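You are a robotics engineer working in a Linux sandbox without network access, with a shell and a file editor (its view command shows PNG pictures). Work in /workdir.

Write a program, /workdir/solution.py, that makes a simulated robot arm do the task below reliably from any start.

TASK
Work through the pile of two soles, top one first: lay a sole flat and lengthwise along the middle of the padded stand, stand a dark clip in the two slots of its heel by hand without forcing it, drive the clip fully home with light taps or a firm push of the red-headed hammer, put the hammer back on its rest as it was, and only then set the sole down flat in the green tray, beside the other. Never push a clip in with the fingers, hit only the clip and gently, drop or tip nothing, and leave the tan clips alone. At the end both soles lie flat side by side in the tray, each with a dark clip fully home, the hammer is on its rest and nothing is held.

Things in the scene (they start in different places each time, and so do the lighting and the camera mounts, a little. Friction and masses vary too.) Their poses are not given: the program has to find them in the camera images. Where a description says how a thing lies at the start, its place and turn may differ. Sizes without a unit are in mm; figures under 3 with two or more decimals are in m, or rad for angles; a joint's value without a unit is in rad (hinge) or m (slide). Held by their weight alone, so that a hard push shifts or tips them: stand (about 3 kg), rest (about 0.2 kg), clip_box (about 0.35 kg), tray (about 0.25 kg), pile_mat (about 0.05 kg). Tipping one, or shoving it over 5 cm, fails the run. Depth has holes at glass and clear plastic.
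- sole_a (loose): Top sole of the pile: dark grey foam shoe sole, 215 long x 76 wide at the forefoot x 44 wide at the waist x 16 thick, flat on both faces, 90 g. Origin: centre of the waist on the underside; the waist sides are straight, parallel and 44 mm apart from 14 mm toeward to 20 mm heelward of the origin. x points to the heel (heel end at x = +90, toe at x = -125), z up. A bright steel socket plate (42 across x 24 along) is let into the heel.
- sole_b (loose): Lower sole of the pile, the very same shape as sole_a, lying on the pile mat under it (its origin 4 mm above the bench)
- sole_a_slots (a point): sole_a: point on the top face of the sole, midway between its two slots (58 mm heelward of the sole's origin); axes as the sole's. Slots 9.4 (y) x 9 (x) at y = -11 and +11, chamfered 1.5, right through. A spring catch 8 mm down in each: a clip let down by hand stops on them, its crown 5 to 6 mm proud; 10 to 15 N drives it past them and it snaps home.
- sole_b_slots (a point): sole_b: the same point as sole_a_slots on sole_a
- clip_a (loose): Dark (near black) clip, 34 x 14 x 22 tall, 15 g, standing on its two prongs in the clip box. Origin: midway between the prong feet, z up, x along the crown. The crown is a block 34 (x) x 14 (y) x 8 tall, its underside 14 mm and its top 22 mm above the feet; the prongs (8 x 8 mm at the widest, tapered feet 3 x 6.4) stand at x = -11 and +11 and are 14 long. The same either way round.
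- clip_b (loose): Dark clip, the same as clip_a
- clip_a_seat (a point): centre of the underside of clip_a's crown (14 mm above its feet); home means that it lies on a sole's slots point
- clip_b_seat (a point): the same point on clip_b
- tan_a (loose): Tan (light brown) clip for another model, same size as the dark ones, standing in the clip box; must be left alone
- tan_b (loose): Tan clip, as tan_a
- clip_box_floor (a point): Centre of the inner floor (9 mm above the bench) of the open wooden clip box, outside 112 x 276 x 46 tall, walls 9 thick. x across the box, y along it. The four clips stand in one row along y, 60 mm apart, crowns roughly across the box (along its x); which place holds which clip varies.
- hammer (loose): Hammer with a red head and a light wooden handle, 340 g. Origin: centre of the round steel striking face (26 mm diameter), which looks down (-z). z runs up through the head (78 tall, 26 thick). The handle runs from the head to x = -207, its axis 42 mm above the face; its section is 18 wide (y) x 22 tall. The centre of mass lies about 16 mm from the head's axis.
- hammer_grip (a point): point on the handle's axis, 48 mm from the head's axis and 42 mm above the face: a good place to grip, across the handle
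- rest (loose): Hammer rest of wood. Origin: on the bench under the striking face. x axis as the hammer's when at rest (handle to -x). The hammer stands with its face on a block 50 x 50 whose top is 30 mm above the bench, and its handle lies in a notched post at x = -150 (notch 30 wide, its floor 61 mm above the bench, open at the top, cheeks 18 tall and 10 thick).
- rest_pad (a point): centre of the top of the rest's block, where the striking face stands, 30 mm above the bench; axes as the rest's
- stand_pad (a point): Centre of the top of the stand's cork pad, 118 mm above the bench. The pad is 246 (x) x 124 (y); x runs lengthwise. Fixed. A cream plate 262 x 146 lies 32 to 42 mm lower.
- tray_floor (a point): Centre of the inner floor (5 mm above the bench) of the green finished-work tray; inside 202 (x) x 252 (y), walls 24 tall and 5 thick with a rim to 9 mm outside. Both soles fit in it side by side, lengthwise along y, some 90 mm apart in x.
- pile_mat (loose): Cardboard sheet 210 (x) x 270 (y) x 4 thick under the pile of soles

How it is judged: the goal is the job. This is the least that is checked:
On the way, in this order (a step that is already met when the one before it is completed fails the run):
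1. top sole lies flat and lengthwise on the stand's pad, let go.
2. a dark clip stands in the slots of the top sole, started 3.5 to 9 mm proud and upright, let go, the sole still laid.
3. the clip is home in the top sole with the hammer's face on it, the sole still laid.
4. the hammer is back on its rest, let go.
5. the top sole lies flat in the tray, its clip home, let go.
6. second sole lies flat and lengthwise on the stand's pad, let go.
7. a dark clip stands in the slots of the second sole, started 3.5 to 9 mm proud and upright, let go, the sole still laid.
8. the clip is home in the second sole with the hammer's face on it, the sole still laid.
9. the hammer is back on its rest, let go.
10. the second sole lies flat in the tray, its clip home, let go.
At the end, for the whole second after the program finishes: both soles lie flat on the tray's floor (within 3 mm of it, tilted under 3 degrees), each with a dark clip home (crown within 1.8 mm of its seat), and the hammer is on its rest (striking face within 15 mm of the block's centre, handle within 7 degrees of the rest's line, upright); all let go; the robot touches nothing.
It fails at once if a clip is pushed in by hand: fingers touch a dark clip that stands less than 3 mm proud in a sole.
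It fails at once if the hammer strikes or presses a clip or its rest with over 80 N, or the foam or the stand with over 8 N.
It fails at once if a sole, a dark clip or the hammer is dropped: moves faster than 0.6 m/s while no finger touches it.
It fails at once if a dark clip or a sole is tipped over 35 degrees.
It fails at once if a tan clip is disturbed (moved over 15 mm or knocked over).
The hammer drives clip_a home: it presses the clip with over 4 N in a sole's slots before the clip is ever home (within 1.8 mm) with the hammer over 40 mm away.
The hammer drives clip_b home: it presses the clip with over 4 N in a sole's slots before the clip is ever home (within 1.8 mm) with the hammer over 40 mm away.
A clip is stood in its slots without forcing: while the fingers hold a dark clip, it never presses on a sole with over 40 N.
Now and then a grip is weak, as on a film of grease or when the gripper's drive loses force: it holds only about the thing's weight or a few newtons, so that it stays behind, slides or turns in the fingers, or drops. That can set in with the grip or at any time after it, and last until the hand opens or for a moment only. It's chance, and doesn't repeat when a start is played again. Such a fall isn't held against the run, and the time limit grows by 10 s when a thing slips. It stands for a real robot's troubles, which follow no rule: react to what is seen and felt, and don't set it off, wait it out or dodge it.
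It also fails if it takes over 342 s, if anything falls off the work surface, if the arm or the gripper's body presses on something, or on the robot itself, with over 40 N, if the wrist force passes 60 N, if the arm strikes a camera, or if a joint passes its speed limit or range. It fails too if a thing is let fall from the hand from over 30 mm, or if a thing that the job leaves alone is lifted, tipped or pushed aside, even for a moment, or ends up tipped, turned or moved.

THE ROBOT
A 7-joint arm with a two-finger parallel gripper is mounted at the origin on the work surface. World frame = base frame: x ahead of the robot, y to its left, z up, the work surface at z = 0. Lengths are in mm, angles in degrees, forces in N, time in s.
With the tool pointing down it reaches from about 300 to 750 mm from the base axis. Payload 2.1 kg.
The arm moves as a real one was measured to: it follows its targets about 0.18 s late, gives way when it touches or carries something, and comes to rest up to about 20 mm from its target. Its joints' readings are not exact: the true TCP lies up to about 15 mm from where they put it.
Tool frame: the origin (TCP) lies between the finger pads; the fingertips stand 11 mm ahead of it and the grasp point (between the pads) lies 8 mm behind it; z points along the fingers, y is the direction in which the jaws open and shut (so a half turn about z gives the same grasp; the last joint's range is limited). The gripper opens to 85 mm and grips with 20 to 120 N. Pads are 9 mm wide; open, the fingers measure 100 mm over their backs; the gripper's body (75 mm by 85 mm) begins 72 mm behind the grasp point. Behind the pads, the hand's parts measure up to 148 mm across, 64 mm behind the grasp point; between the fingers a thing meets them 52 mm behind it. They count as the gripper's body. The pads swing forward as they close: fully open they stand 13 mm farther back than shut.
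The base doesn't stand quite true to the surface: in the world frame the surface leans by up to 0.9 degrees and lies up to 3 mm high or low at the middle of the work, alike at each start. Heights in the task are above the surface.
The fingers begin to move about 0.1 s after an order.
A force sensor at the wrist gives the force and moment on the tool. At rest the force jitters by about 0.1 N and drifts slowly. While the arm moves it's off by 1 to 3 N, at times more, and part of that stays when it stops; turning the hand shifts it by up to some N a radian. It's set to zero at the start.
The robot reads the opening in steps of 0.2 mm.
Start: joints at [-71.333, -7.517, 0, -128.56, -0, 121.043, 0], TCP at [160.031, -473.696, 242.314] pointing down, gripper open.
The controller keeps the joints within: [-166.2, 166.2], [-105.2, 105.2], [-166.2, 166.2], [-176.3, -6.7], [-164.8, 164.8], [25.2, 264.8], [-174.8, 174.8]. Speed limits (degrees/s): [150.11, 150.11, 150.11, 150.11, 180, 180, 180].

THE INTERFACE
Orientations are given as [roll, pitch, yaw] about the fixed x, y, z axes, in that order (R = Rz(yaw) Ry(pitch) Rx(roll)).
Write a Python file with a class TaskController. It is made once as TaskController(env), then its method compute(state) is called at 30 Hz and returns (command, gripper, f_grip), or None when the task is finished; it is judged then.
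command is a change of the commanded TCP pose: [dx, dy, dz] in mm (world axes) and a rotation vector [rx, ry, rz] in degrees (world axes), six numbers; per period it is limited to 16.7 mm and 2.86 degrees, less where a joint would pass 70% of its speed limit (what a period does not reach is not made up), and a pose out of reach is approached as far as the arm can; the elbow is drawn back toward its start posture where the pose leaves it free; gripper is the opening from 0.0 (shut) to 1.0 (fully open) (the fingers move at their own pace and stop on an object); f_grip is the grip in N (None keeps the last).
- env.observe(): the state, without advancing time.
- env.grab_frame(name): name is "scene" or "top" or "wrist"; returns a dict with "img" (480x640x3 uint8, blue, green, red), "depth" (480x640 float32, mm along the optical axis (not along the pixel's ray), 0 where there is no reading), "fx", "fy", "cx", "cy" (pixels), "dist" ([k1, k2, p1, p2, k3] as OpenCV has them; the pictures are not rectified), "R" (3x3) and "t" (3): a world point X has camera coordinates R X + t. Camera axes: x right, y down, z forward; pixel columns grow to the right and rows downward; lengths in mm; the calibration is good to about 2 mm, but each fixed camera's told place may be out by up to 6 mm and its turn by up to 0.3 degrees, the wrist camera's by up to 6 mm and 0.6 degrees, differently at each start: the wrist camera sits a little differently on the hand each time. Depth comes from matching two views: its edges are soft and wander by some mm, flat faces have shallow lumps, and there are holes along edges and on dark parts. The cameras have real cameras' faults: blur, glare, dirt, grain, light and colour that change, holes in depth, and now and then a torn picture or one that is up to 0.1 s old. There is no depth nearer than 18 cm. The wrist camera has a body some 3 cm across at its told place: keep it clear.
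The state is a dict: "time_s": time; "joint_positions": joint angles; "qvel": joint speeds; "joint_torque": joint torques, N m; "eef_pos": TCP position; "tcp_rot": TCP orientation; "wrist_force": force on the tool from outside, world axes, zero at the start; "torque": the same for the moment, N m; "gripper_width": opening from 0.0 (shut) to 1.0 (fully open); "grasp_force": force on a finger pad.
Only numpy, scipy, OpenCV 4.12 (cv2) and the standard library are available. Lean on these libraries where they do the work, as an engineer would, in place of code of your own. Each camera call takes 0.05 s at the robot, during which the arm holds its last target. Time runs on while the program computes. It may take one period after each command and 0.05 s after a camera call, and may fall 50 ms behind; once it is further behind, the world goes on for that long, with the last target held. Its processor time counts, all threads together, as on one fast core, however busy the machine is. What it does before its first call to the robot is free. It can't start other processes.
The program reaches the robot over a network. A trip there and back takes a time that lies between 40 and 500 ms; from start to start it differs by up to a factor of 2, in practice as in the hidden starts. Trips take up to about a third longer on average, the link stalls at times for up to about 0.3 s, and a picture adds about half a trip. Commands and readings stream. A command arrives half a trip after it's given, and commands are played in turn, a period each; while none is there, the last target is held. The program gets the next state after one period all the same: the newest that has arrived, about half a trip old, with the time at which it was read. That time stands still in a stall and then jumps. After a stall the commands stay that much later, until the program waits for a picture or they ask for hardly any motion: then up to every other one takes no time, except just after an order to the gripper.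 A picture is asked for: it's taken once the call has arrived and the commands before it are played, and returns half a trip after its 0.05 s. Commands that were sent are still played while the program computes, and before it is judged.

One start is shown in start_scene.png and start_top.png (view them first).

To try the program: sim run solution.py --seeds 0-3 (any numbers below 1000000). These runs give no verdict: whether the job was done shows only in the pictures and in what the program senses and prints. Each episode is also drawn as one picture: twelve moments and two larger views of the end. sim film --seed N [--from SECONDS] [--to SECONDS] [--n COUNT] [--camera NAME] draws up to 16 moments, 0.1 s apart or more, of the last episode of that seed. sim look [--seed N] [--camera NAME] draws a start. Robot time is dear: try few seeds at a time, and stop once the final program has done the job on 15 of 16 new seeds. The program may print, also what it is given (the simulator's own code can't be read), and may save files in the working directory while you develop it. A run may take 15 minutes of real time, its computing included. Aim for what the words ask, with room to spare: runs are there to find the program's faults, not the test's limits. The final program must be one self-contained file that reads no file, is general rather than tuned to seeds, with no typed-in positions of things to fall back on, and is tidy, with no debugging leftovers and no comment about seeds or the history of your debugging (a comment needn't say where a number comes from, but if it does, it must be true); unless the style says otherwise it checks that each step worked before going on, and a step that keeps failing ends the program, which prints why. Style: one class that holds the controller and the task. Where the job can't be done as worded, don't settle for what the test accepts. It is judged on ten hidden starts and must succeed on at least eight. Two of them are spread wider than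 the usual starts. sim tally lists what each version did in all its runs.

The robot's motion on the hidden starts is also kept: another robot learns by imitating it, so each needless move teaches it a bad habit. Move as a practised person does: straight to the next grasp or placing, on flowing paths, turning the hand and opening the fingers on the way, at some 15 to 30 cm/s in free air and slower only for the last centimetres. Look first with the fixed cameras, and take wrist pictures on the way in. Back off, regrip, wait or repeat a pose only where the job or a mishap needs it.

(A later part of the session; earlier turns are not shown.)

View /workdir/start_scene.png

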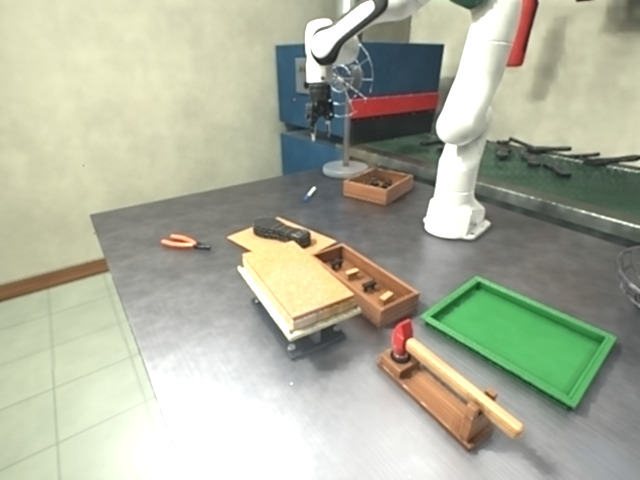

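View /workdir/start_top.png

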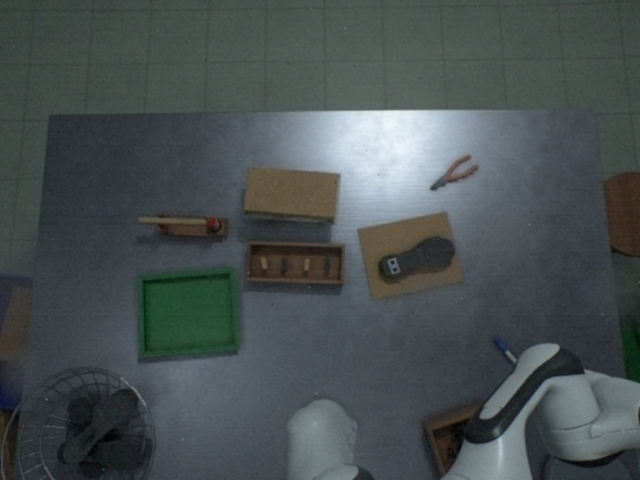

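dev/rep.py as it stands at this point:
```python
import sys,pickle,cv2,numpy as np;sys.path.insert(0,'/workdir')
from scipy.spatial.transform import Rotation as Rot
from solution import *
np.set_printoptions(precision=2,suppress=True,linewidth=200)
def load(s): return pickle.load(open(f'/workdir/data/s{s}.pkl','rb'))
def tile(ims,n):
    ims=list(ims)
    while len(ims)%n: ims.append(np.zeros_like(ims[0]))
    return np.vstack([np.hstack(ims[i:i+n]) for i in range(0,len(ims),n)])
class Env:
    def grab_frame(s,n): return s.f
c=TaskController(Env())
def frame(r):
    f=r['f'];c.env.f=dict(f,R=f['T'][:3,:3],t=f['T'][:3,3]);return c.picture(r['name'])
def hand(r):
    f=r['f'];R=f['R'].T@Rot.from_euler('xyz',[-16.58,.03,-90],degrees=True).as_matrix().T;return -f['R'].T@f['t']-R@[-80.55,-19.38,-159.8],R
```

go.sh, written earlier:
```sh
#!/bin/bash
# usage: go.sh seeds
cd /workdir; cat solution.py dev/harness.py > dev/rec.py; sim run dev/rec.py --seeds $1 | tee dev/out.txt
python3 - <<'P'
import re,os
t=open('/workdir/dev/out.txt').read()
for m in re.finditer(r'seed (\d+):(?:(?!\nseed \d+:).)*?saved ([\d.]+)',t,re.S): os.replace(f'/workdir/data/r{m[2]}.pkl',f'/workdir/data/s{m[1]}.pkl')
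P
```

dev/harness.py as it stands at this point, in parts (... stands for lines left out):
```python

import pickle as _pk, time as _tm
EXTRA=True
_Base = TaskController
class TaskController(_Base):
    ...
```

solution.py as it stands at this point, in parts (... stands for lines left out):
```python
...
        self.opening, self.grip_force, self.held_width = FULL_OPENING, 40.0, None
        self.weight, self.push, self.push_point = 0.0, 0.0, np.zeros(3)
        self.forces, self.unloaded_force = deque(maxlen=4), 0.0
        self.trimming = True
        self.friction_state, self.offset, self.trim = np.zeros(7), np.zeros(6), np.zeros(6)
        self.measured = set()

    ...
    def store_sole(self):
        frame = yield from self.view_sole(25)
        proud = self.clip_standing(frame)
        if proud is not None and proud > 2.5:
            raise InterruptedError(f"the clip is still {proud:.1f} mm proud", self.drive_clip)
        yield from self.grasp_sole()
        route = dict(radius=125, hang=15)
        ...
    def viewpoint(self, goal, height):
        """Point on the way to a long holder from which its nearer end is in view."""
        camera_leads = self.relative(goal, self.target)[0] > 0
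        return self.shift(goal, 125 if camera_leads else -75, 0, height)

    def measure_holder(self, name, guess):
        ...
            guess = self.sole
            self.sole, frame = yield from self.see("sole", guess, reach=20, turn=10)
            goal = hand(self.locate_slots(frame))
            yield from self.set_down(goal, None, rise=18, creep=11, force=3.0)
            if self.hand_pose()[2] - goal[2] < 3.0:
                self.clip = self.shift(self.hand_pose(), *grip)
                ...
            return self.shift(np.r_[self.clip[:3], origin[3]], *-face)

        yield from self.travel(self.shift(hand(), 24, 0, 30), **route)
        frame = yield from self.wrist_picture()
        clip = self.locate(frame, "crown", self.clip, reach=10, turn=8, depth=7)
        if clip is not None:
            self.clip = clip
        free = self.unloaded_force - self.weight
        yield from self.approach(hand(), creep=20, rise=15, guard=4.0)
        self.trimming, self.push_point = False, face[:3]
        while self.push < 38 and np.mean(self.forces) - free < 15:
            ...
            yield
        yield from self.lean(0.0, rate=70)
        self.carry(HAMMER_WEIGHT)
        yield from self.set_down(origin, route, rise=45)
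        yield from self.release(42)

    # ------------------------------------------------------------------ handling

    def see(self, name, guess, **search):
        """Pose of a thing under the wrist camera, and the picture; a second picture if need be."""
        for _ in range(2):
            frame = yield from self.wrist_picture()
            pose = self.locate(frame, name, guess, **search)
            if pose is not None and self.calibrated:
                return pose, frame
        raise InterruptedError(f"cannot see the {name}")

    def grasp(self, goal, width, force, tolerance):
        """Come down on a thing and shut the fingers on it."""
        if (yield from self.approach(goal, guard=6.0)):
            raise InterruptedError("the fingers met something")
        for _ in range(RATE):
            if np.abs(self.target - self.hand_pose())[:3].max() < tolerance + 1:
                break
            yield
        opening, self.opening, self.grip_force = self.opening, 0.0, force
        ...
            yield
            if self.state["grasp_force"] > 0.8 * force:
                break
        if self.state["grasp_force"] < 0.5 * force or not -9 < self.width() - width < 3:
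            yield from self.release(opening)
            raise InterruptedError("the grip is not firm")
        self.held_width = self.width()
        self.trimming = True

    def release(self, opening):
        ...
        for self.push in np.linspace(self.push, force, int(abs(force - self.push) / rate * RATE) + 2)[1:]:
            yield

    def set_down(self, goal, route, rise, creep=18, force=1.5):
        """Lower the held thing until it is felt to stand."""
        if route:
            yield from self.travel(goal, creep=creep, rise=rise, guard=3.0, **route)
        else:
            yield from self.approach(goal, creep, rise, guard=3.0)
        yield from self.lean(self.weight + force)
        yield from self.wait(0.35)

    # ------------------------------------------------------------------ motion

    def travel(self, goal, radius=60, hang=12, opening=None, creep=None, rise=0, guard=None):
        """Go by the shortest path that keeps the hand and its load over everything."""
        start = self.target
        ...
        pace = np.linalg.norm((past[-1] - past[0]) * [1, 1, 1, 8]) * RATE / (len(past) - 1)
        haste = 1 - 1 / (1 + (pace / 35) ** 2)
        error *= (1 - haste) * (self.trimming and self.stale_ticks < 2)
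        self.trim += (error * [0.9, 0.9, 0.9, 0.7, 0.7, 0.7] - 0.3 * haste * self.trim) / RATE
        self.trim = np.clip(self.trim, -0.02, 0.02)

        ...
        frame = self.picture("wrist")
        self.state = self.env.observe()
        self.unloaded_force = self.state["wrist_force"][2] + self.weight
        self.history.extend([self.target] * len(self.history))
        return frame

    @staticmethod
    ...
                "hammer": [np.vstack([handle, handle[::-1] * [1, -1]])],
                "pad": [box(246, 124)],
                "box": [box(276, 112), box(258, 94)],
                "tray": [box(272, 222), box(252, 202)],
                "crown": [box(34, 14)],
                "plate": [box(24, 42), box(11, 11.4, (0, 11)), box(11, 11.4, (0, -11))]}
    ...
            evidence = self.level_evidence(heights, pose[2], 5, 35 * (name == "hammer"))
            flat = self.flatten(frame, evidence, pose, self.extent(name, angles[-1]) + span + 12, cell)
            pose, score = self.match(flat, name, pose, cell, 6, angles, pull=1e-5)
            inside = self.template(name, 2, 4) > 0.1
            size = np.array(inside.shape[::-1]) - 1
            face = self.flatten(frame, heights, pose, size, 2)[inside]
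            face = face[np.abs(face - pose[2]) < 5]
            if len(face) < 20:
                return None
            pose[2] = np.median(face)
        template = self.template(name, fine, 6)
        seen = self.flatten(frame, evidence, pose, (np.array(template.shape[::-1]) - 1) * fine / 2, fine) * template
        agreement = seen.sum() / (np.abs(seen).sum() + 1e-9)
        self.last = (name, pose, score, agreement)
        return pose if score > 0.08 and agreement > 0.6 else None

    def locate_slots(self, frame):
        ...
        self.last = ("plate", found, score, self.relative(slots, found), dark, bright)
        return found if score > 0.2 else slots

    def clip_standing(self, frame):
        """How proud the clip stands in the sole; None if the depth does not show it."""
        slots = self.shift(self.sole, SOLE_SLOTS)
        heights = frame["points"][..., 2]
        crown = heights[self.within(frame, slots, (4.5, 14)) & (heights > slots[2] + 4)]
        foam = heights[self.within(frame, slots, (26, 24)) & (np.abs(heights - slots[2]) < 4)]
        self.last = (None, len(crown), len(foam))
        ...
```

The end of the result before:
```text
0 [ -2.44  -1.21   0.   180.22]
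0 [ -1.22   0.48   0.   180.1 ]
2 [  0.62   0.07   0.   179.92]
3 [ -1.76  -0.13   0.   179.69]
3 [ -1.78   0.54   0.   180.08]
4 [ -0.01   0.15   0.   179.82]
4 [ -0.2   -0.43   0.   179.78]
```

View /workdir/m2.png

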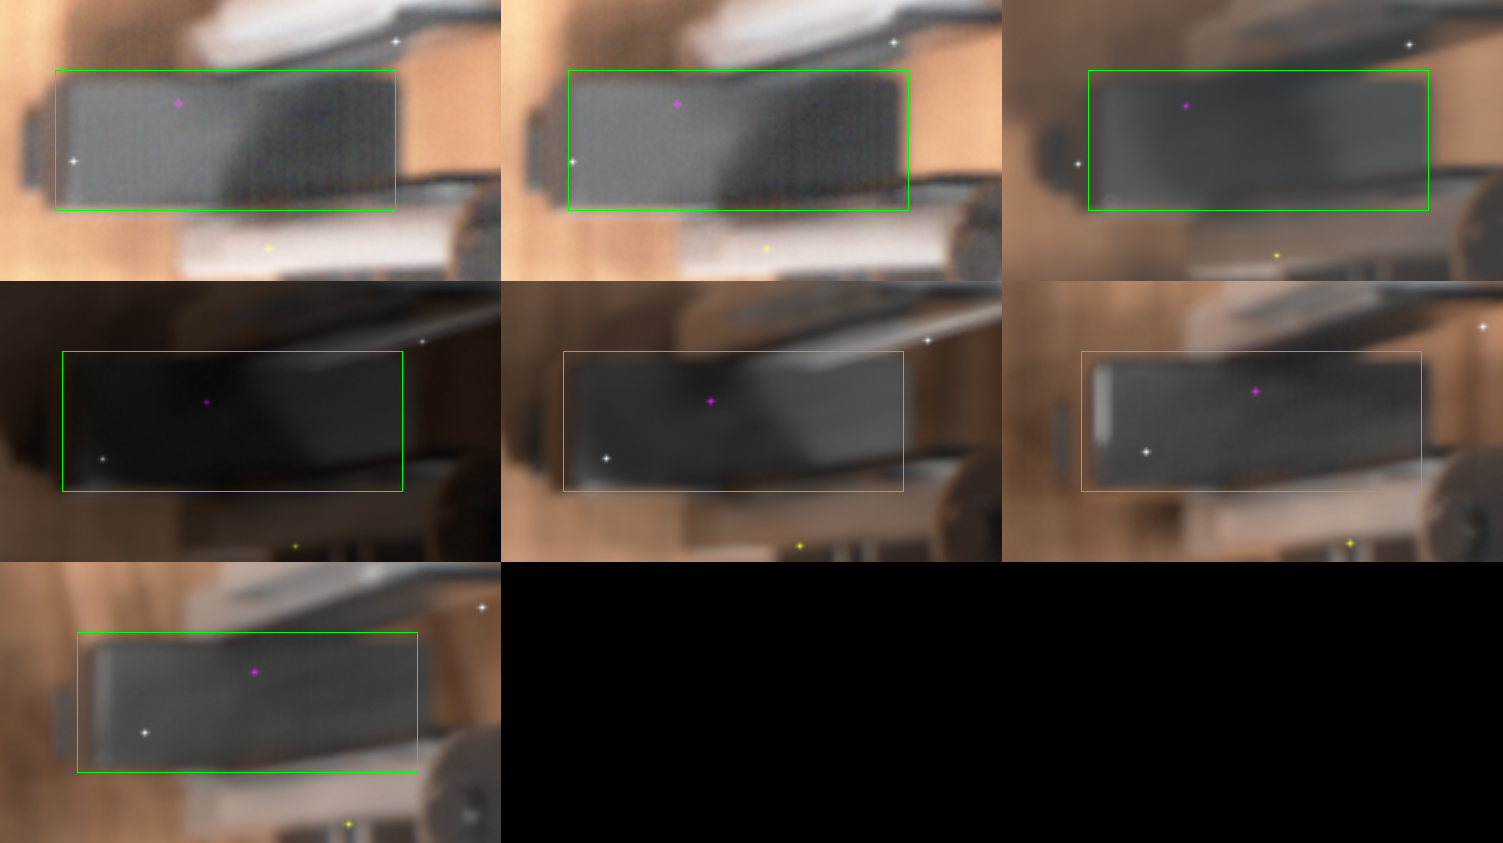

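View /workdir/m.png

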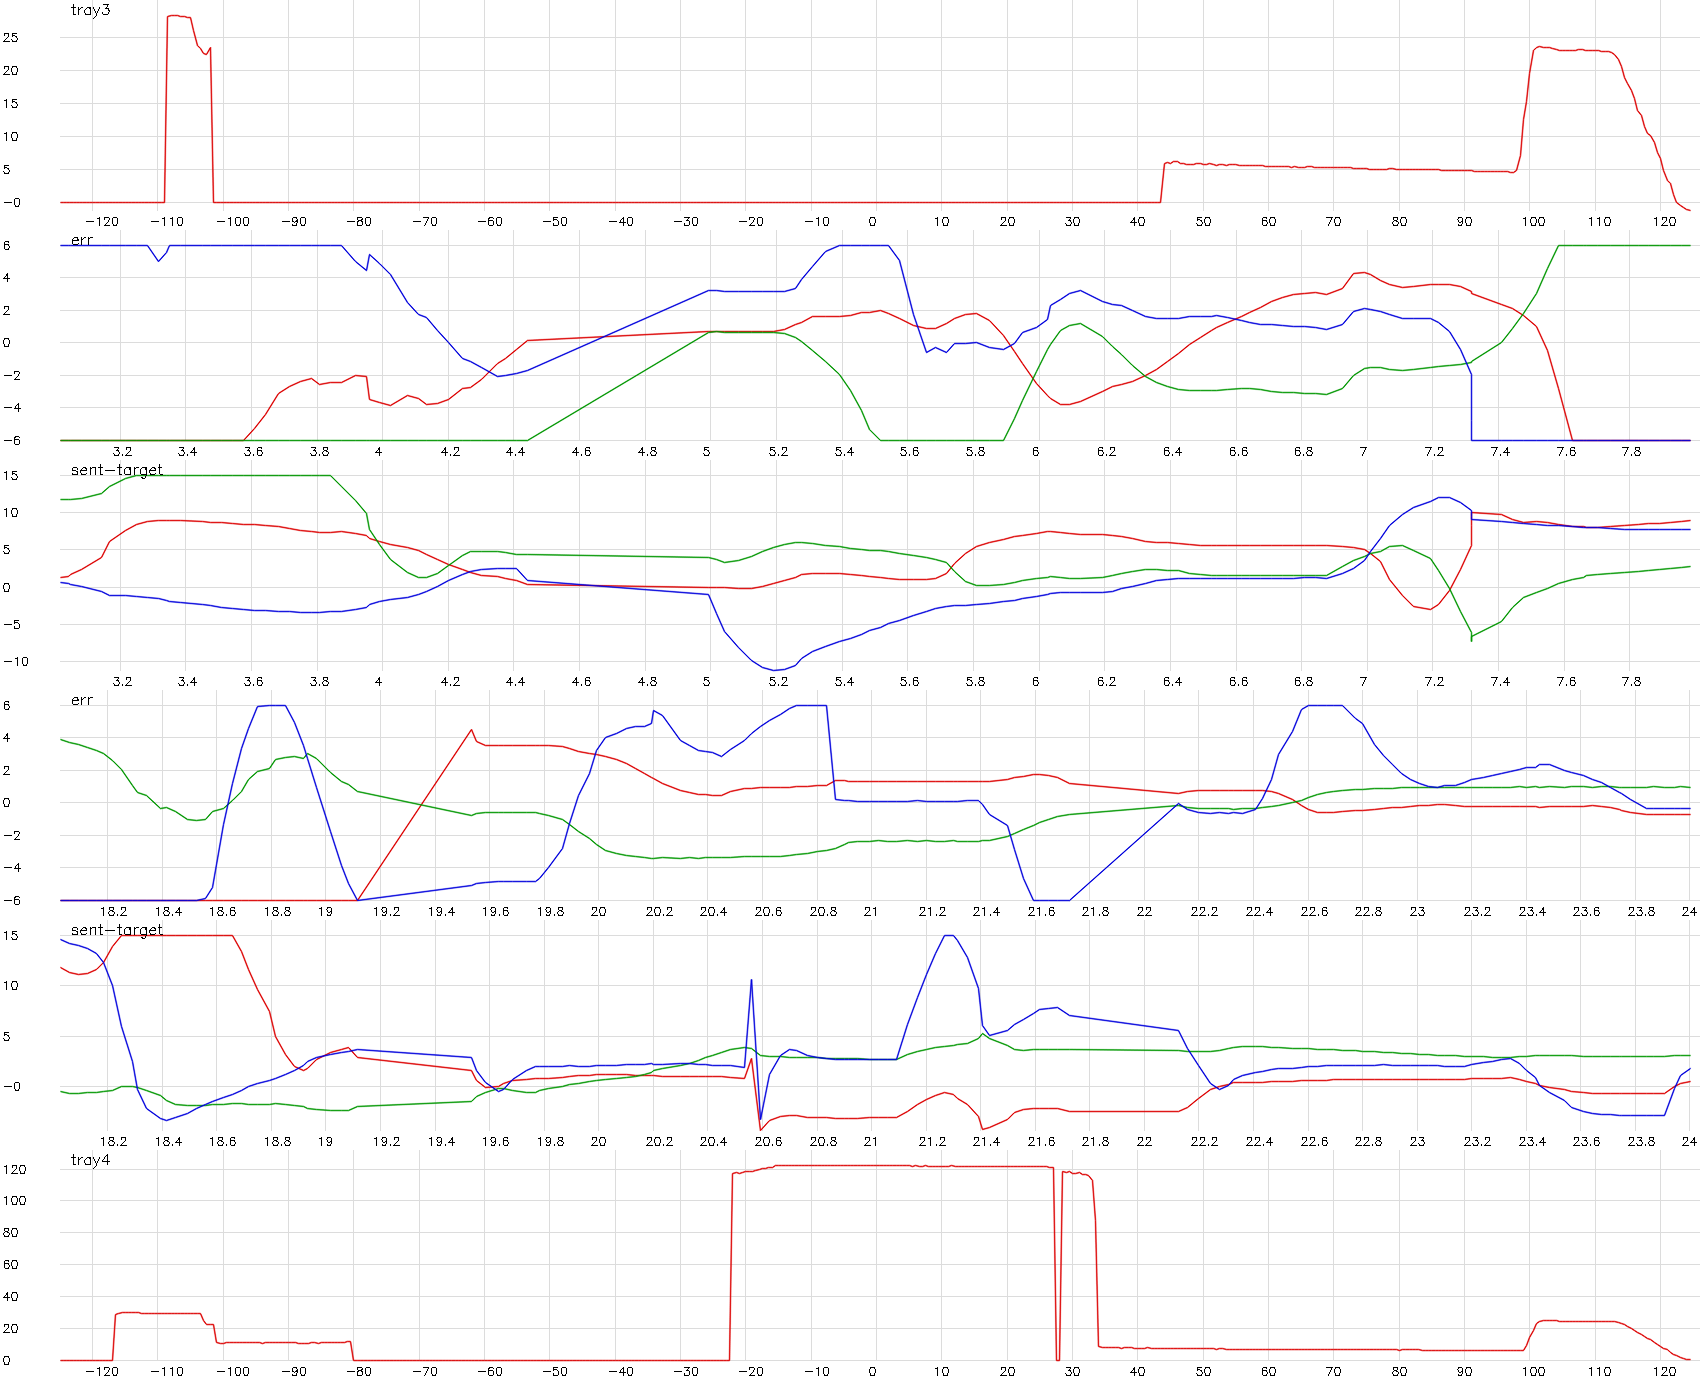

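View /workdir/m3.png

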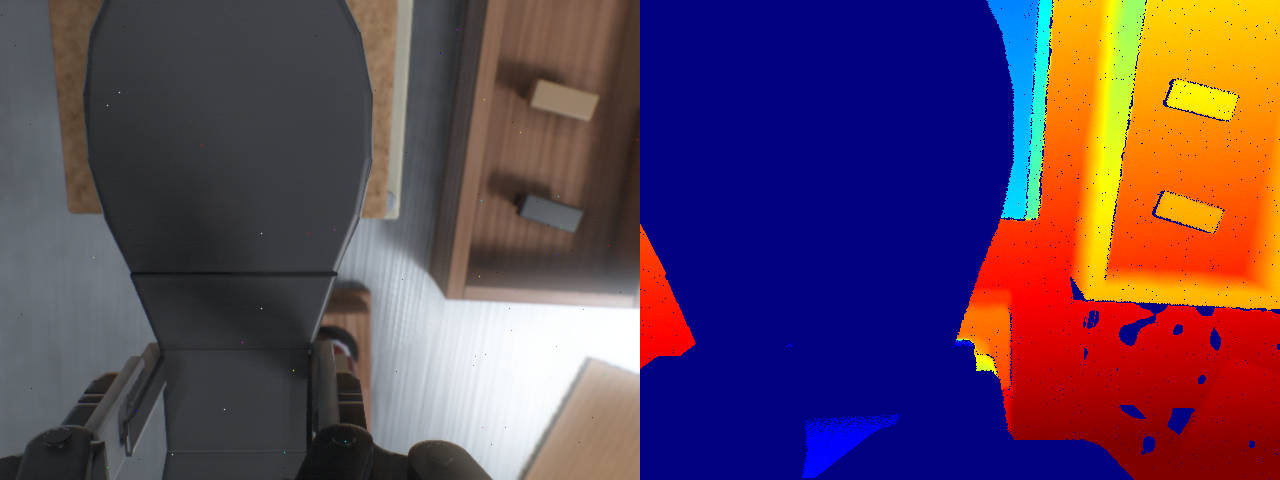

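```bash
cd /workdir; python3 - <<'E'
s=open('solution.py').read()
a=s.index("    def travel(");b=s.index("    def wait(")
s=s[:a]+'''    def travel(self, goal, radius=60, hang=12, rise=0, **manner):
        """Go by the shortest path that keeps the hand and its load over everything.

        The load reaches `radius` round the TCP and `hang` below it.  The path
        ends by coming straight down from at least `rise` above the goal.
        """
        start = self.target
        goal = np.r_[goal[:3], self.nearest_turn(goal[3], self.arm_heading(goal), 360)]
        share = np.linspace(0, 1, 25)
        track = start + share[:, None] * (goal - start)
        near = np.linalg.norm(track[:, None, :2] - self.obstacles[:, :2], axis=2) < radius
        floor = np.where(near, self.obstacles[:, 2], 0).max(axis=1) + hang + CLEARANCE
        if self.down_low:
            floor[0] = max(floor[0], start[2] + 42)
        floor[0] = max(floor[0], start[2])
        floor[-1] = max(floor[-1], goal[2] + rise) if rise else goal[2]
        if not rise:
            last = np.linalg.norm(track[:, :2] - goal[:2], axis=1) < 30
            floor[last] = np.minimum(floor[last], max(goal[2], floor[0]))
        outline = np.vstack([np.c_[share, floor], [[0, -99], [1, -99]]])
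        corners = np.sort([i for i in ConvexHull(outline).vertices if i < len(share)])
        track[:, 2] = floor
        return (yield from self.move([*track[corners], goal], **manner))

    def approach(self, goal, rise, **manner):
        """From a viewpoint, come in over a goal and straight down on it."""
        goal = np.r_[goal[:3], self.nearest_turn(goal[3], self.target[3], 360)]
        return (yield from self.move([goal + min(rise, self.target[2] - goal[2]) * UP, goal], **manner))

    def rounded_path(self, waypoints):
        """Distances along and poses of a path whose corners are rounded, but whose upright ends stay straight."""
        def lengths(poses):
            legs = np.diff(poses, axis=0)
            return np.maximum(np.linalg.norm(legs[:, :3], axis=1), np.abs(legs[:, 3]) * SPEED / TURN_SPEED)

        points = np.array([self.target, *waypoints])
        points = points[np.r_[lengths(points) > 0.5, True]]
        if len(points) == 1:
            points = np.array([self.target, waypoints[-1]])
        legs = np.diff(points, axis=0)
        cuts = np.minimum(0.5, 90 / (lengths(points) + 1e-6))
        if not legs[0, :2].any():
            cuts[0] = np.clip(1 - 22 / (lengths(points)[0] + 1e-6), 0.3, 0.6) if self.down_low else 1.0
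        if not legs[-1, :2].any():
            cuts[-1] = np.clip(1 - 28 / (lengths(points)[-1] + 1e-6), 0.25, 0.5)
        u = np.linspace(0, 1, 16)[:, None]
        bends = [points[i] - (1 - u) ** 2 * cuts[i - 1] * legs[i - 1] + u ** 2 * cuts[i] * legs[i]
                 for i in range(1, len(legs))]
        path = np.vstack([self.target, *bends, points[-1]])
        marks = np.r_[0, np.cumsum(lengths(path) + 1e-6)]
        along = np.linspace(0, marks[-1], int(marks[-1]) + 3)
        return along, np.column_stack([np.interp(along, marks, column) for column in path.T])

    def move(self, waypoints, opening=None, creep=None, guard=None, gate=None):
        """Follow waypoints; returns True if the guard stopped the move.

        opening: of the fingers, set on the way.
        creep: the speed for the last millimetres.
        guard: the force from below that ends the move on its last stretch.
        gate: (height, tolerance); the hand passes that height only when in line with the goal.
        """
        along, path = self.rounded_path(waypoints)
        left = along[-1] - along
        bend = np.linalg.norm(np.gradient(np.gradient(gaussian_filter1d(path[:, :3], 3, axis=0, mode="nearest"),
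                                                      along, axis=0), along, axis=0), axis=1)
        speed = np.clip(np.sqrt(2 * ACCELERATION / (bend + 1e-6)), 90, SPEED)
        speed[[0, -1]] = 15
        if creep:
            speed = np.minimum(speed, creep + 3.0 * np.maximum(left - (gate[0] if gate else 0) - 4, 0))
        speed = np.sqrt((speed ** 2 + 2 * ACCELERATION * np.abs(along[:, None] - along)).min(axis=1))
        times = np.r_[0, np.cumsum(np.diff(along) * 2 / (speed[1:] + speed[:-1]))]
        progress = np.interp(np.arange(-2, times[-1] * RATE + 3) / RATE, times, along)
        progress = np.convolve(np.pad(progress, 2, "edge"), np.ones(5) / 5, "valid")
        free = self.unloaded_force - self.weight
        for distance in progress[1:]:
            if guard and along[-1] - distance < 20:
                while self.stale_ticks > 2:
                    yield
                if np.mean(self.forces) - free > guard:
                    self.hold(np.r_[self.target[:2], self.hand_pose()[2], self.target[3]])
                    return True
            if gate and along[-1] - distance <= gate[0]:
                yield from self.line_up(path[-1], gate[1])
                gate = None
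            self.target = np.array([np.interp(distance, along, column) for column in path.T])
            if opening is not None and distance > along[-1] / 2:
                self.opening = opening
            self.down_low = creep is not None
            yield
        return False

    def line_up(self, goal, tolerance):
        """Wait until the hand is over a goal: within the tolerance across the jaws, twice that along them."""
        for _ in range(2 * RATE):
            along, across = self.relative(goal, self.hand_pose())[:2]
            if max(abs(along) / 2, abs(across)) < tolerance:
                return
            yield

    def hold(self, pose):
        """Stand still at a pose from now on."""
        self.target = pose
        self.history.extend([pose] * len(self.history))

'''+s[b:]
s=s.replace("        self.history.extend([self.target] * len(self.history))\n","        self.hold(self.target)\n")
s=s.replace("self.trimming = True\n        self.friction_state","self.trimming, self.down_low = True, False\n        self.friction_state")
a=s.index('        if (yield from self.approach(goal, guard=6.0))');b=s.index('        if self.state["grasp_force"] < 0.5')
s=s[:a]+'''        if (yield from self.approach(goal, 45, creep=18, guard=6.0, gate=(1, tolerance))):
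            raise InterruptedError("the fingers met something")
        opening, self.opening, self.grip_force = self.opening, 0.0, force
        for tick in range(2 * RATE):
            self.trimming = tick < 6
            yield
            if self.state["grasp_force"] > 0.8 * force:
                break
'''+s[b:]
a=s.index('    def set_down(');b=s.index('        yield from self.lean(self.weight + force)')
s=s[:a]+'''    def set_down(self, goal, route, rise, creep=18, force=1.5, gate=None):
        """Lower the held thing until it is felt to stand."""
        manner = dict(rise=rise, creep=creep, guard=3.0, gate=gate)
        yield from self.travel(goal, **route, **manner) if route else self.approach(goal, **manner)
'''+s[b:]
s=s.replace("rise=18, creep=11, force=3.0)","rise=24, creep=12, force=3.0, gate=(11, 0.8))")
s=s.replace("return self.shift(goal, 125 if camera_leads else -75, 0, height)","return self.shift(goal, 125 if camera_leads else -75, -20, height)")
s=s.replace("box(272, 222)","box(280, 230)").replace("score > 0.08 and","score > 0.05 and")
s=s.replace("self.approach(hand(), creep=20, rise=15, guard=4.0)","self.approach(hand(), 15, creep=22, guard=4.0)")
a=s.index('        frame = yield from self.wrist_picture()\n        clip = self.locate(');b=s.index('        yield from self.set_down(origin, route, rise=45)')
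s=s[:a]+'''        trouble = None
        try:
            self.clip, _ = yield from self.see("crown", self.clip, reach=10, turn=8, depth=7)
            yield from self.press_home(hand(), face)
        except InterruptedError as mishap:
            if self.held_width is None:
                raise
            trouble = mishap
'''+s[b:]
s=s.replace('''        yield from self.release(42)
''','''        yield from self.release(42)
        if trouble:
            raise trouble

    def press_home(self, goal, face):
        """Bring the hammer's face onto the crown and lean on it harder than the catches hold."""
        yield from self.approach(goal, 15, creep=22, guard=4.0)
        free = self.unloaded_force - self.weight
        self.trimming, self.push_point = False, face[:3]
        while np.mean(self.forces) - free < 15 and self.push < 36:
            if self.hand_pose()[2] < goal[2] - CLIP_PROUD - 5:
                break
            self.push += 18 / RATE * (self.stale_ticks < 2)
            yield
        felt = np.mean(self.forces) - free
        yield from self.lean(0.0, rate=70)
        self.carry(HAMMER_WEIGHT)
        if felt < 12:
            raise InterruptedError("the hammer gave way in the fingers")
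''')
s=s.replace('''        if proud is not None and proud > 2.5:
''','''        if proud is not None and proud < -4:
            raise RuntimeError("the clip has left the sole")
        if proud is not None and proud > 1.5:
''').replace("& (heights > slots[2] + 4)]","& (heights > slots[2] - 20)]")
s=s.replace('''            inside = self.template(name, 2, 4) > 0.1
            size = np.array(inside.shape[::-1]) - 1
            face = self.flatten(frame, heights, pose, size, 2)[inside]
            face = face[np.abs(face - pose[2]) < 5]
            if len(face) < 20:
                return None
            pose[2] = np.median(face)
''','''            inside = self.template(name, 2, 4) > 0.1
            size = np.array(inside.shape[::-1]) - 1
            face = self.flatten(frame, frame["points"], pose, size, 2)[inside] - pose[:3]
            face = face[np.abs(face[:, 2]) < 5]
            if len(face) < 20:
                return None
            if name == "tray":
                face[:, 2] -= face[:, :2] @ self.fit_plane(face, (3, 2, 1.5))[:2]
            pose[2] += np.median(face[:, 2])
''')
s=s.replace("error * [0.9, 0.9, 0.9,","error * [1.1, 1.1, 1.1,")
open('solution.py','w').write(s)
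h=open('dev/harness.py').read()
h=h.replace("EXTRA=True","EXTRA=False").replace("    def clip_standing","""    def line_up(s,*a):
        t=s.state['time_s'];e=s.relative(a[0],s.hand_pose());yield from super().line_up(*a);s._say('line_up',s.state['time_s']-t,e[:2],s.relative(a[0],s.hand_pose())[:2])
    def clip_standing""")
open('dev/harness.py','w').write(h)
E
cd dev; cat > relo.py <<'E'
from rep import *
import time
for s in sys.argv[2:]:
    d=load(s)
    for r in d['fr']:
        for n,g,a,k,p in r['calls']:
            if n in sys.argv[1].split(','):
                f=frame(r);c.last=();t=time.process_time();q=c.locate(f,n,g,*a,**k);print(s,r['t'],n,p,q,np.array(c.last[2:]),round(time.process_time()-t,3))
E
OMP_NUM_THREADS=1 python3 relo.py pad,tray 1 2 3 4; ./go.sh 1,2,4,5; for s in 1 4; do python3 show.py $s; done
```

```text
1 9.225 pad None [629.51 -84.22 124.93  92.57] [0.07 0.89] 0.112
1 9.6833 pad None [629.74 -87.62 124.91  92.61] [0.07 0.96] 0.105
2 7.9667 pad [649.82 -37.24 125.52  86.55] [649.82 -37.24 125.52  86.55] [0.18 0.99] 0.11
2 41.9 tray None [328.6  303.31  28.24  84.9 ] [0.28 0.93] 0.145
2 42.6417 tray None [328.69 303.16  28.27  84.78] [0.28 0.92] 0.147
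3 9.3833 pad [644.04 -35.38 124.37  80.71] [644.04 -35.38 124.37  80.71] [0.16 0.99] 0.124
3 43.5917 tray [ 464.62 -334.9    23.46   89.92] [ 466.95 -339.41   25.82   89.62] [0.19 0.91] 0.145
4 7.95 pad [691.51 -81.9  124.85  91.54] [691.51 -81.9  124.85  91.54] [0.19 0.98] 0.136
4 42.1167 tray [347.68 291.26  24.93  84.71] [349.95 292.64  27.64  84.09] [0.23 0.87] 0.139
seed 1: ran (88.15 s, 1.33 s of it while the program computed)
  peaks (forces smoothed over 0.04 s; joint_speed as a share of its limit): {'wrist_N': 14.35, 'joint_speed': 0.48}
  printed:
    Both soles are in the tray with their clips home.
    saved 21081.60
seed 2: ran (91.34 s, 1.26 s of it while the program computed)
  peaks (forces smoothed over 0.04 s; joint_speed as a share of its limit): {'wrist_N': 15.27, 'joint_speed': 0.4}
  printed:
    Both soles are in the tray with their clips home.
    saved 21098.71
seed 4: ran (91.66 s, 1.18 s of it while the program computed)
  peaks (forces smoothed over 0.04 s; joint_speed as a share of its limit): {'wrist_N': 14.17, 'joint_speed': 0.45}
  printed:
    Both soles are in the tray with their clips home.
    saved 21083.62
seed 5: ran (24.08 s, 0.78 s of it while the program computed)
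  peaks (forces smoothed over 0.04 s; joint_speed as a share of its limit): {'wrist_N': 22.81, 'joint_speed': 0.65}
  printed:
    8.8 s, lay_sole: the fingers met something
    13.9 s, lay_sole: the fingers met something
    19.6 s, lay_sole: the thing slipped out of the fingers
    22.2 s, lay_sole: cannot see the sole
    Stopped at 22.0 s: lay_sole keeps failing: cannot see the sole
    saved 20917.54
seed 1 drawn, picture: /workdir/pics/film_31_1.png
seed 2 drawn, picture: /workdir/pics/film_31_2.png
seed 4 drawn, picture: /workdir/pics/film_31_4.png
seed 5 drawn, picture: /workdir/pics/film_31_5.png
4 run
   0.0 == lay_sole
   4.8 locate sole -> [333.32 326.93  39.81  60.4 ] rel [ -1.17 -14.22   3.81  -1.23] 0.63 0.98
   6.1 line_up 0.00 [ 1.65 -1.08] [ 1.65 -1.08]
   6.7 grasp 41.13 46.89 err [ 1.82 -0.1   2.32  0.1 ]
   9.4 locate pad -> [629.7  -88.73 125.05  92.48] rel [-15.27  -8.1    7.05  -1.29] 0.10 0.98
  11.8 set_down err [-0.    0.49  0.3  -0.17] F [ 0.06  0.66 -0.02] -0.39
  12.1 == start_clip
  14.7 locate crown -> [459.32  41.03  35.61 165.56] rel [-12.24  11.37   4.61  -0.85] 0.67 0.97
  15.8 line_up 0.00 [-0.41  1.1 ] [-0.41  1.1 ]
  16.5 grasp 11.22 41.16 err [-0.25  1.   -0.12 -0.23]
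  18.6 locate sole -> [628.43 -69.47 141.77  92.25] rel [ 1.32  0.48  0.42 -0.06] 0.39 0.97
  18.6 plate [626.8  -12.22 141.77  92.25] 0.38 [-0.73 -0.63  0.    0.  ] 71.91 137.06
  19.9 line_up 0.23 [-0.25 -1.5 ] [-0.39 -0.79]
  21.4 set_down err [-0.83  0.29 -0.14  0.  ] F [-0.44  0.49  2.31] -0.04
  21.8 == drive_clip
  24.1 locate hammer -> [572.72 130.7   90.27 -85.5 ] rel [11.53 10.93  7.27 -0.41] 0.35 0.95
  25.5 line_up 0.00 [ 1.26 -0.84] [ 1.26 -0.84]
  26.1 grasp 13.86 119.66 err [ 0.9  -0.15  0.85 -0.08]
  28.1 locate crown -> [624.98 -10.86 155.57   2.73] rel [-0.94  1.11  0.44  0.47] 0.94 0.99
  33.9 set_down err [-0.02 -0.88  0.14  0.21] F [-0.67  0.72  0.12] -0.05
  34.2 == store_sole
  36.3 locate sole -> [628.76 -70.03 141.89  91.61] rel [-0.58 -0.31  0.12 -0.64] 0.57 0.99
  36.3 proud -0.27 1390 8243
  37.8 line_up 0.00 [ 0.46 -0.83] [ 0.46 -0.83]
  38.4 grasp 40.91 48.25 err [ 0.6   0.2   2.46 -0.04]
  41.0 locate tray -> [ 442.48 -385.71   27.14   93.03] rel [-16.9   -4.15   3.14  -0.57] 0.18 0.99
  43.5 set_down err [-2.13  2.14 -0.74  0.03] F [-0.16  0.82 -0.77] -0.45
  45.1 locate sole -> [ 394.55 -367.99   23.24   93.03] rel [ 0.47 -0.08 -0.16 -0.03] 0.60 0.99
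  45.1 == lay_sole
  48.7 locate sole -> [329.54 324.21  23.95  69.18] rel [ -5.35 -12.19   3.95   7.56] 0.61 0.98
  50.1 line_up 0.00 [ 0.18 -1.11] [ 0.18 -1.11]
  50.7 grasp 41.13 46.32 err [ 1.54 -0.31  1.52  0.21]
  54.5 set_down err [ 0.2   0.84  0.22 -0.06] F [-1.22  0.73  3.55] 0.04
  54.9 == start_clip
  57.1 locate crown -> [ 459.51 -132.07   34.76  190.25] rel [-3.79 16.8   3.76 -6.33] 0.81 0.99
  58.4 line_up 0.00 [-1.33 -0.33] [-1.33 -0.33]
  58.9 grasp 11.22 40.47 err [-1.11 -0.24 -0.14  0.18]
  61.2 locate sole -> [628.59 -71.38 141.69  93.  ] rel [-0.95  0.61  0.42  0.58] 0.38 0.97
  61.2 plate [626.3  -13.97 141.69  93.  ] 0.39 [-0.55 -0.72  0.    0.  ] 73.53 141.06
  62.4 line_up 0.10 [0.24 1.04] [0.2 0.7]
  63.9 set_down err [-0.66 -0.21 -0.21 -0.17] F [-0.14  0.63  2.4 ] -0.07
  64.2 == drive_clip
  66.6 locate hammer -> [573.51 129.35  90.14 -85.4 ] rel [ 1.4   0.68 -0.13  0.1 ] 0.30 0.96
  68.0 line_up 0.00 [ 0.39 -0.98] [ 0.39 -0.98]
  68.6 grasp 14.08 109.11 err [ 0.67 -0.19  0.7  -0.14]
  70.5 locate crown -> [624.83 -13.12 155.58   1.83] rel [-0.76  1.11  0.6  -1.  ] 0.94 0.99
  76.2 set_down err [ 0.05 -0.82  0.22  0.18] F [-0.26  0.92 -0.46] -0.25
  76.6 == store_sole
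  78.7 locate sole -> [629.21 -71.72 141.9   92.02] rel [-0.36 -0.6   0.21 -0.98] 0.57 0.99
  78.7 proud -0.11 1389 8286
  80.2 line_up 0.00 [ 0.39 -1.15] [ 0.39 -1.15]
  80.8 grasp 40.91 48.51 err [ 0.68  0.2   2.21 -0.06]
  84.3 set_down err [-2.18  2.38  0.69 -0.03] F [-0.54  0.94  0.96] -0.08
  86.2 locate sole -> [ 484.42 -363.01   24.98   93.09] rel [ 0.45 -0.12  0.14  0.09] 0.59 0.99
  86.2 calib [-3.79  1.37  0.65 -0.08] 1.00
   0.0 == lay_sole
   3.0 locate sole -> [ 396.23 -353.05   36.53  103.04] rel [-12.18  -3.12   0.53   0.41] 0.49 0.99
   4.5 line_up 0.00 [0.25 0.64] [0.25 0.64]
   5.3 grasp 41.13 49.80 err [ 0.27 -0.46  0.24 -0.06]
   8.1 locate pad -> [691.15 -82.69 124.69  92.03] rel [-10.35 -10.51   6.69  -0.25] 0.23 0.99
  10.3 set_down err [ 0.68 -0.89  1.11 -0.08] F [-0.25 -0.01  1.78] -0.12
  10.7 == start_clip
  13.2 locate crown -> [472.6   53.46  34.69 180.62] rel [-10.62   6.72   3.69  -6.11] 0.71 0.98
  14.3 line_up 0.00 [-2.52 -0.27] [-2.52 -0.27]
  15.0 grasp 11.22 40.82 err [-0.8  -0.08  1.17  0.15]
  17.4 locate sole -> [690.79 -63.8  142.1   92.53] rel [2.3  0.35 0.3  0.59] 0.42 0.97
  17.4 plate [688.42  -6.73 142.1   92.53] 0.38 [-0.88 -0.15  0.    0.  ] 67.83 150.54
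  18.5 line_up 0.08 [ 0.78 -1.09] [ 0.53 -0.73]
  20.0 set_down err [-0.82  0.3  -0.61 -0.07] F [0.08 0.07 2.  ] 0.09
  20.4 == drive_clip
  22.7 locate hammer -> [549.56 210.27  89.41 -91.61] rel [ 0.49 11.08  6.41 -0.57] 0.32 0.95
  24.1 line_up 0.00 [0.41 0.2 ] [0.41 0.2 ]
  24.8 grasp 13.86 117.80 err [ 0.75 -0.16  1.12 -0.15]
  27.2 locate crown -> [686.77  -5.2  155.9    2.99] rel [-0.77  1.27  0.91  0.53] 0.94 0.99
  33.4 set_down err [ 0.34 -0.85  0.17  0.21] F [ 0.58  0.32 -0.09] -0.37
  33.7 == store_sole
  36.6 locate sole -> [690.75 -63.53 142.03  91.83] rel [ 0.27  0.03 -0.07 -0.7 ] 0.56 0.99
  36.6 proud -0.23 1316 7781
  38.1 line_up 0.00 [ 0.22 -0.09] [ 0.22 -0.09]
  38.9 grasp 41.13 49.11 err [ 0.58  0.33 -0.4  -0.07]
  42.1 locate tray -> [350.12 293.95  27.5   85.02] rel [  3.42 -12.25   3.5   -0.87] 0.26 0.94
  44.5 set_down err [ 0.25  0.3  -0.29  0.06] F [0.62 0.45 0.04] -0.12
  46.1 locate sole -> [308.61 316.98  23.71  84.49] rel [ 1.52 -1.43 -0.5  -0.58] 0.57 0.99
  46.1 == lay_sole
  49.8 locate sole -> [ 405.21 -354.96   20.87   91.29] rel [-16.02 -11.47   0.87 -11.34] 0.66 0.99
  51.2 line_up 0.00 [1.21 1.3 ] [1.21 1.3 ]
  51.8 grasp 41.13 47.74 err [-0.53  1.05  1.32  0.15]
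  55.4 set_down err [ 1.   -0.16  1.    0.27] F [0.33 0.61 1.32] 0.08
  55.8 == start_clip
  58.4 locate crown -> [476.79   4.89  34.33 193.78] rel [-8.11  7.3   3.33 -6.02] 0.69 0.97
  59.6 line_up 0.00 [-2.23  1.5 ] [-2.23  1.5 ]
  60.2 grasp 11.22 40.82 err [-0.91  1.    1.07  0.16]
  62.4 locate sole -> [691.27 -65.92 142.09  93.04] rel [-0.55  0.25  0.4   0.74] 0.40 0.97
  62.4 plate [688.5   -8.91 142.09  93.04] 0.37 [-0.93 -0.26  0.    0.  ] 69.98 145.85
  63.4 line_up 0.00 [ 0.86 -0.76] [ 0.86 -0.76]
  65.0 set_down err [-1.08 -0.06 -0.72 -0.13] F [ 0.   -0.25  2.07] -0.13
  65.3 == drive_clip
  67.7 locate hammer -> [551.13 209.46  89.16 -90.75] rel [ 0.77  1.59 -0.25  0.86] 0.29 0.95
  69.0 line_up 0.00 [ 0.96 -0.72] [ 0.96 -0.72]
  69.7 grasp 14.08 111.29 err [ 0.63 -0.27  1.17 -0.06]
  72.3 locate crown -> [687.01  -7.55 156.     3.64] rel [-0.34  1.44  1.12  0.73] 0.94 0.99
  78.4 set_down err [ 1.11 -0.64  3.5   0.23] F [0.36 0.63 0.59] -0.30
  79.0 == store_sole
  81.8 locate sole -> [691.3  -65.65 142.03  92.07] rel [ 0.26 -0.05 -0.06 -0.97] 0.55 0.99
  81.8 proud -0.12 1337 7737
  83.2 line_up 0.00 [ 0.27 -0.46] [ 0.27 -0.46]
  83.9 grasp 41.13 49.02 err [ 0.41  0.28  1.23 -0.05]
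  87.8 set_down err [-0.23 -1.27  1.16  0.32] F [0.44 0.57 1.49] 0.25
  89.6 locate sole -> [397.59 307.57  25.2   85.06] rel [ 1.46 -1.28 -0.47 -0.28] 0.57 0.99
  89.6 calib [ 0.17 -3.57  5.02 -0.29] 0.98
```

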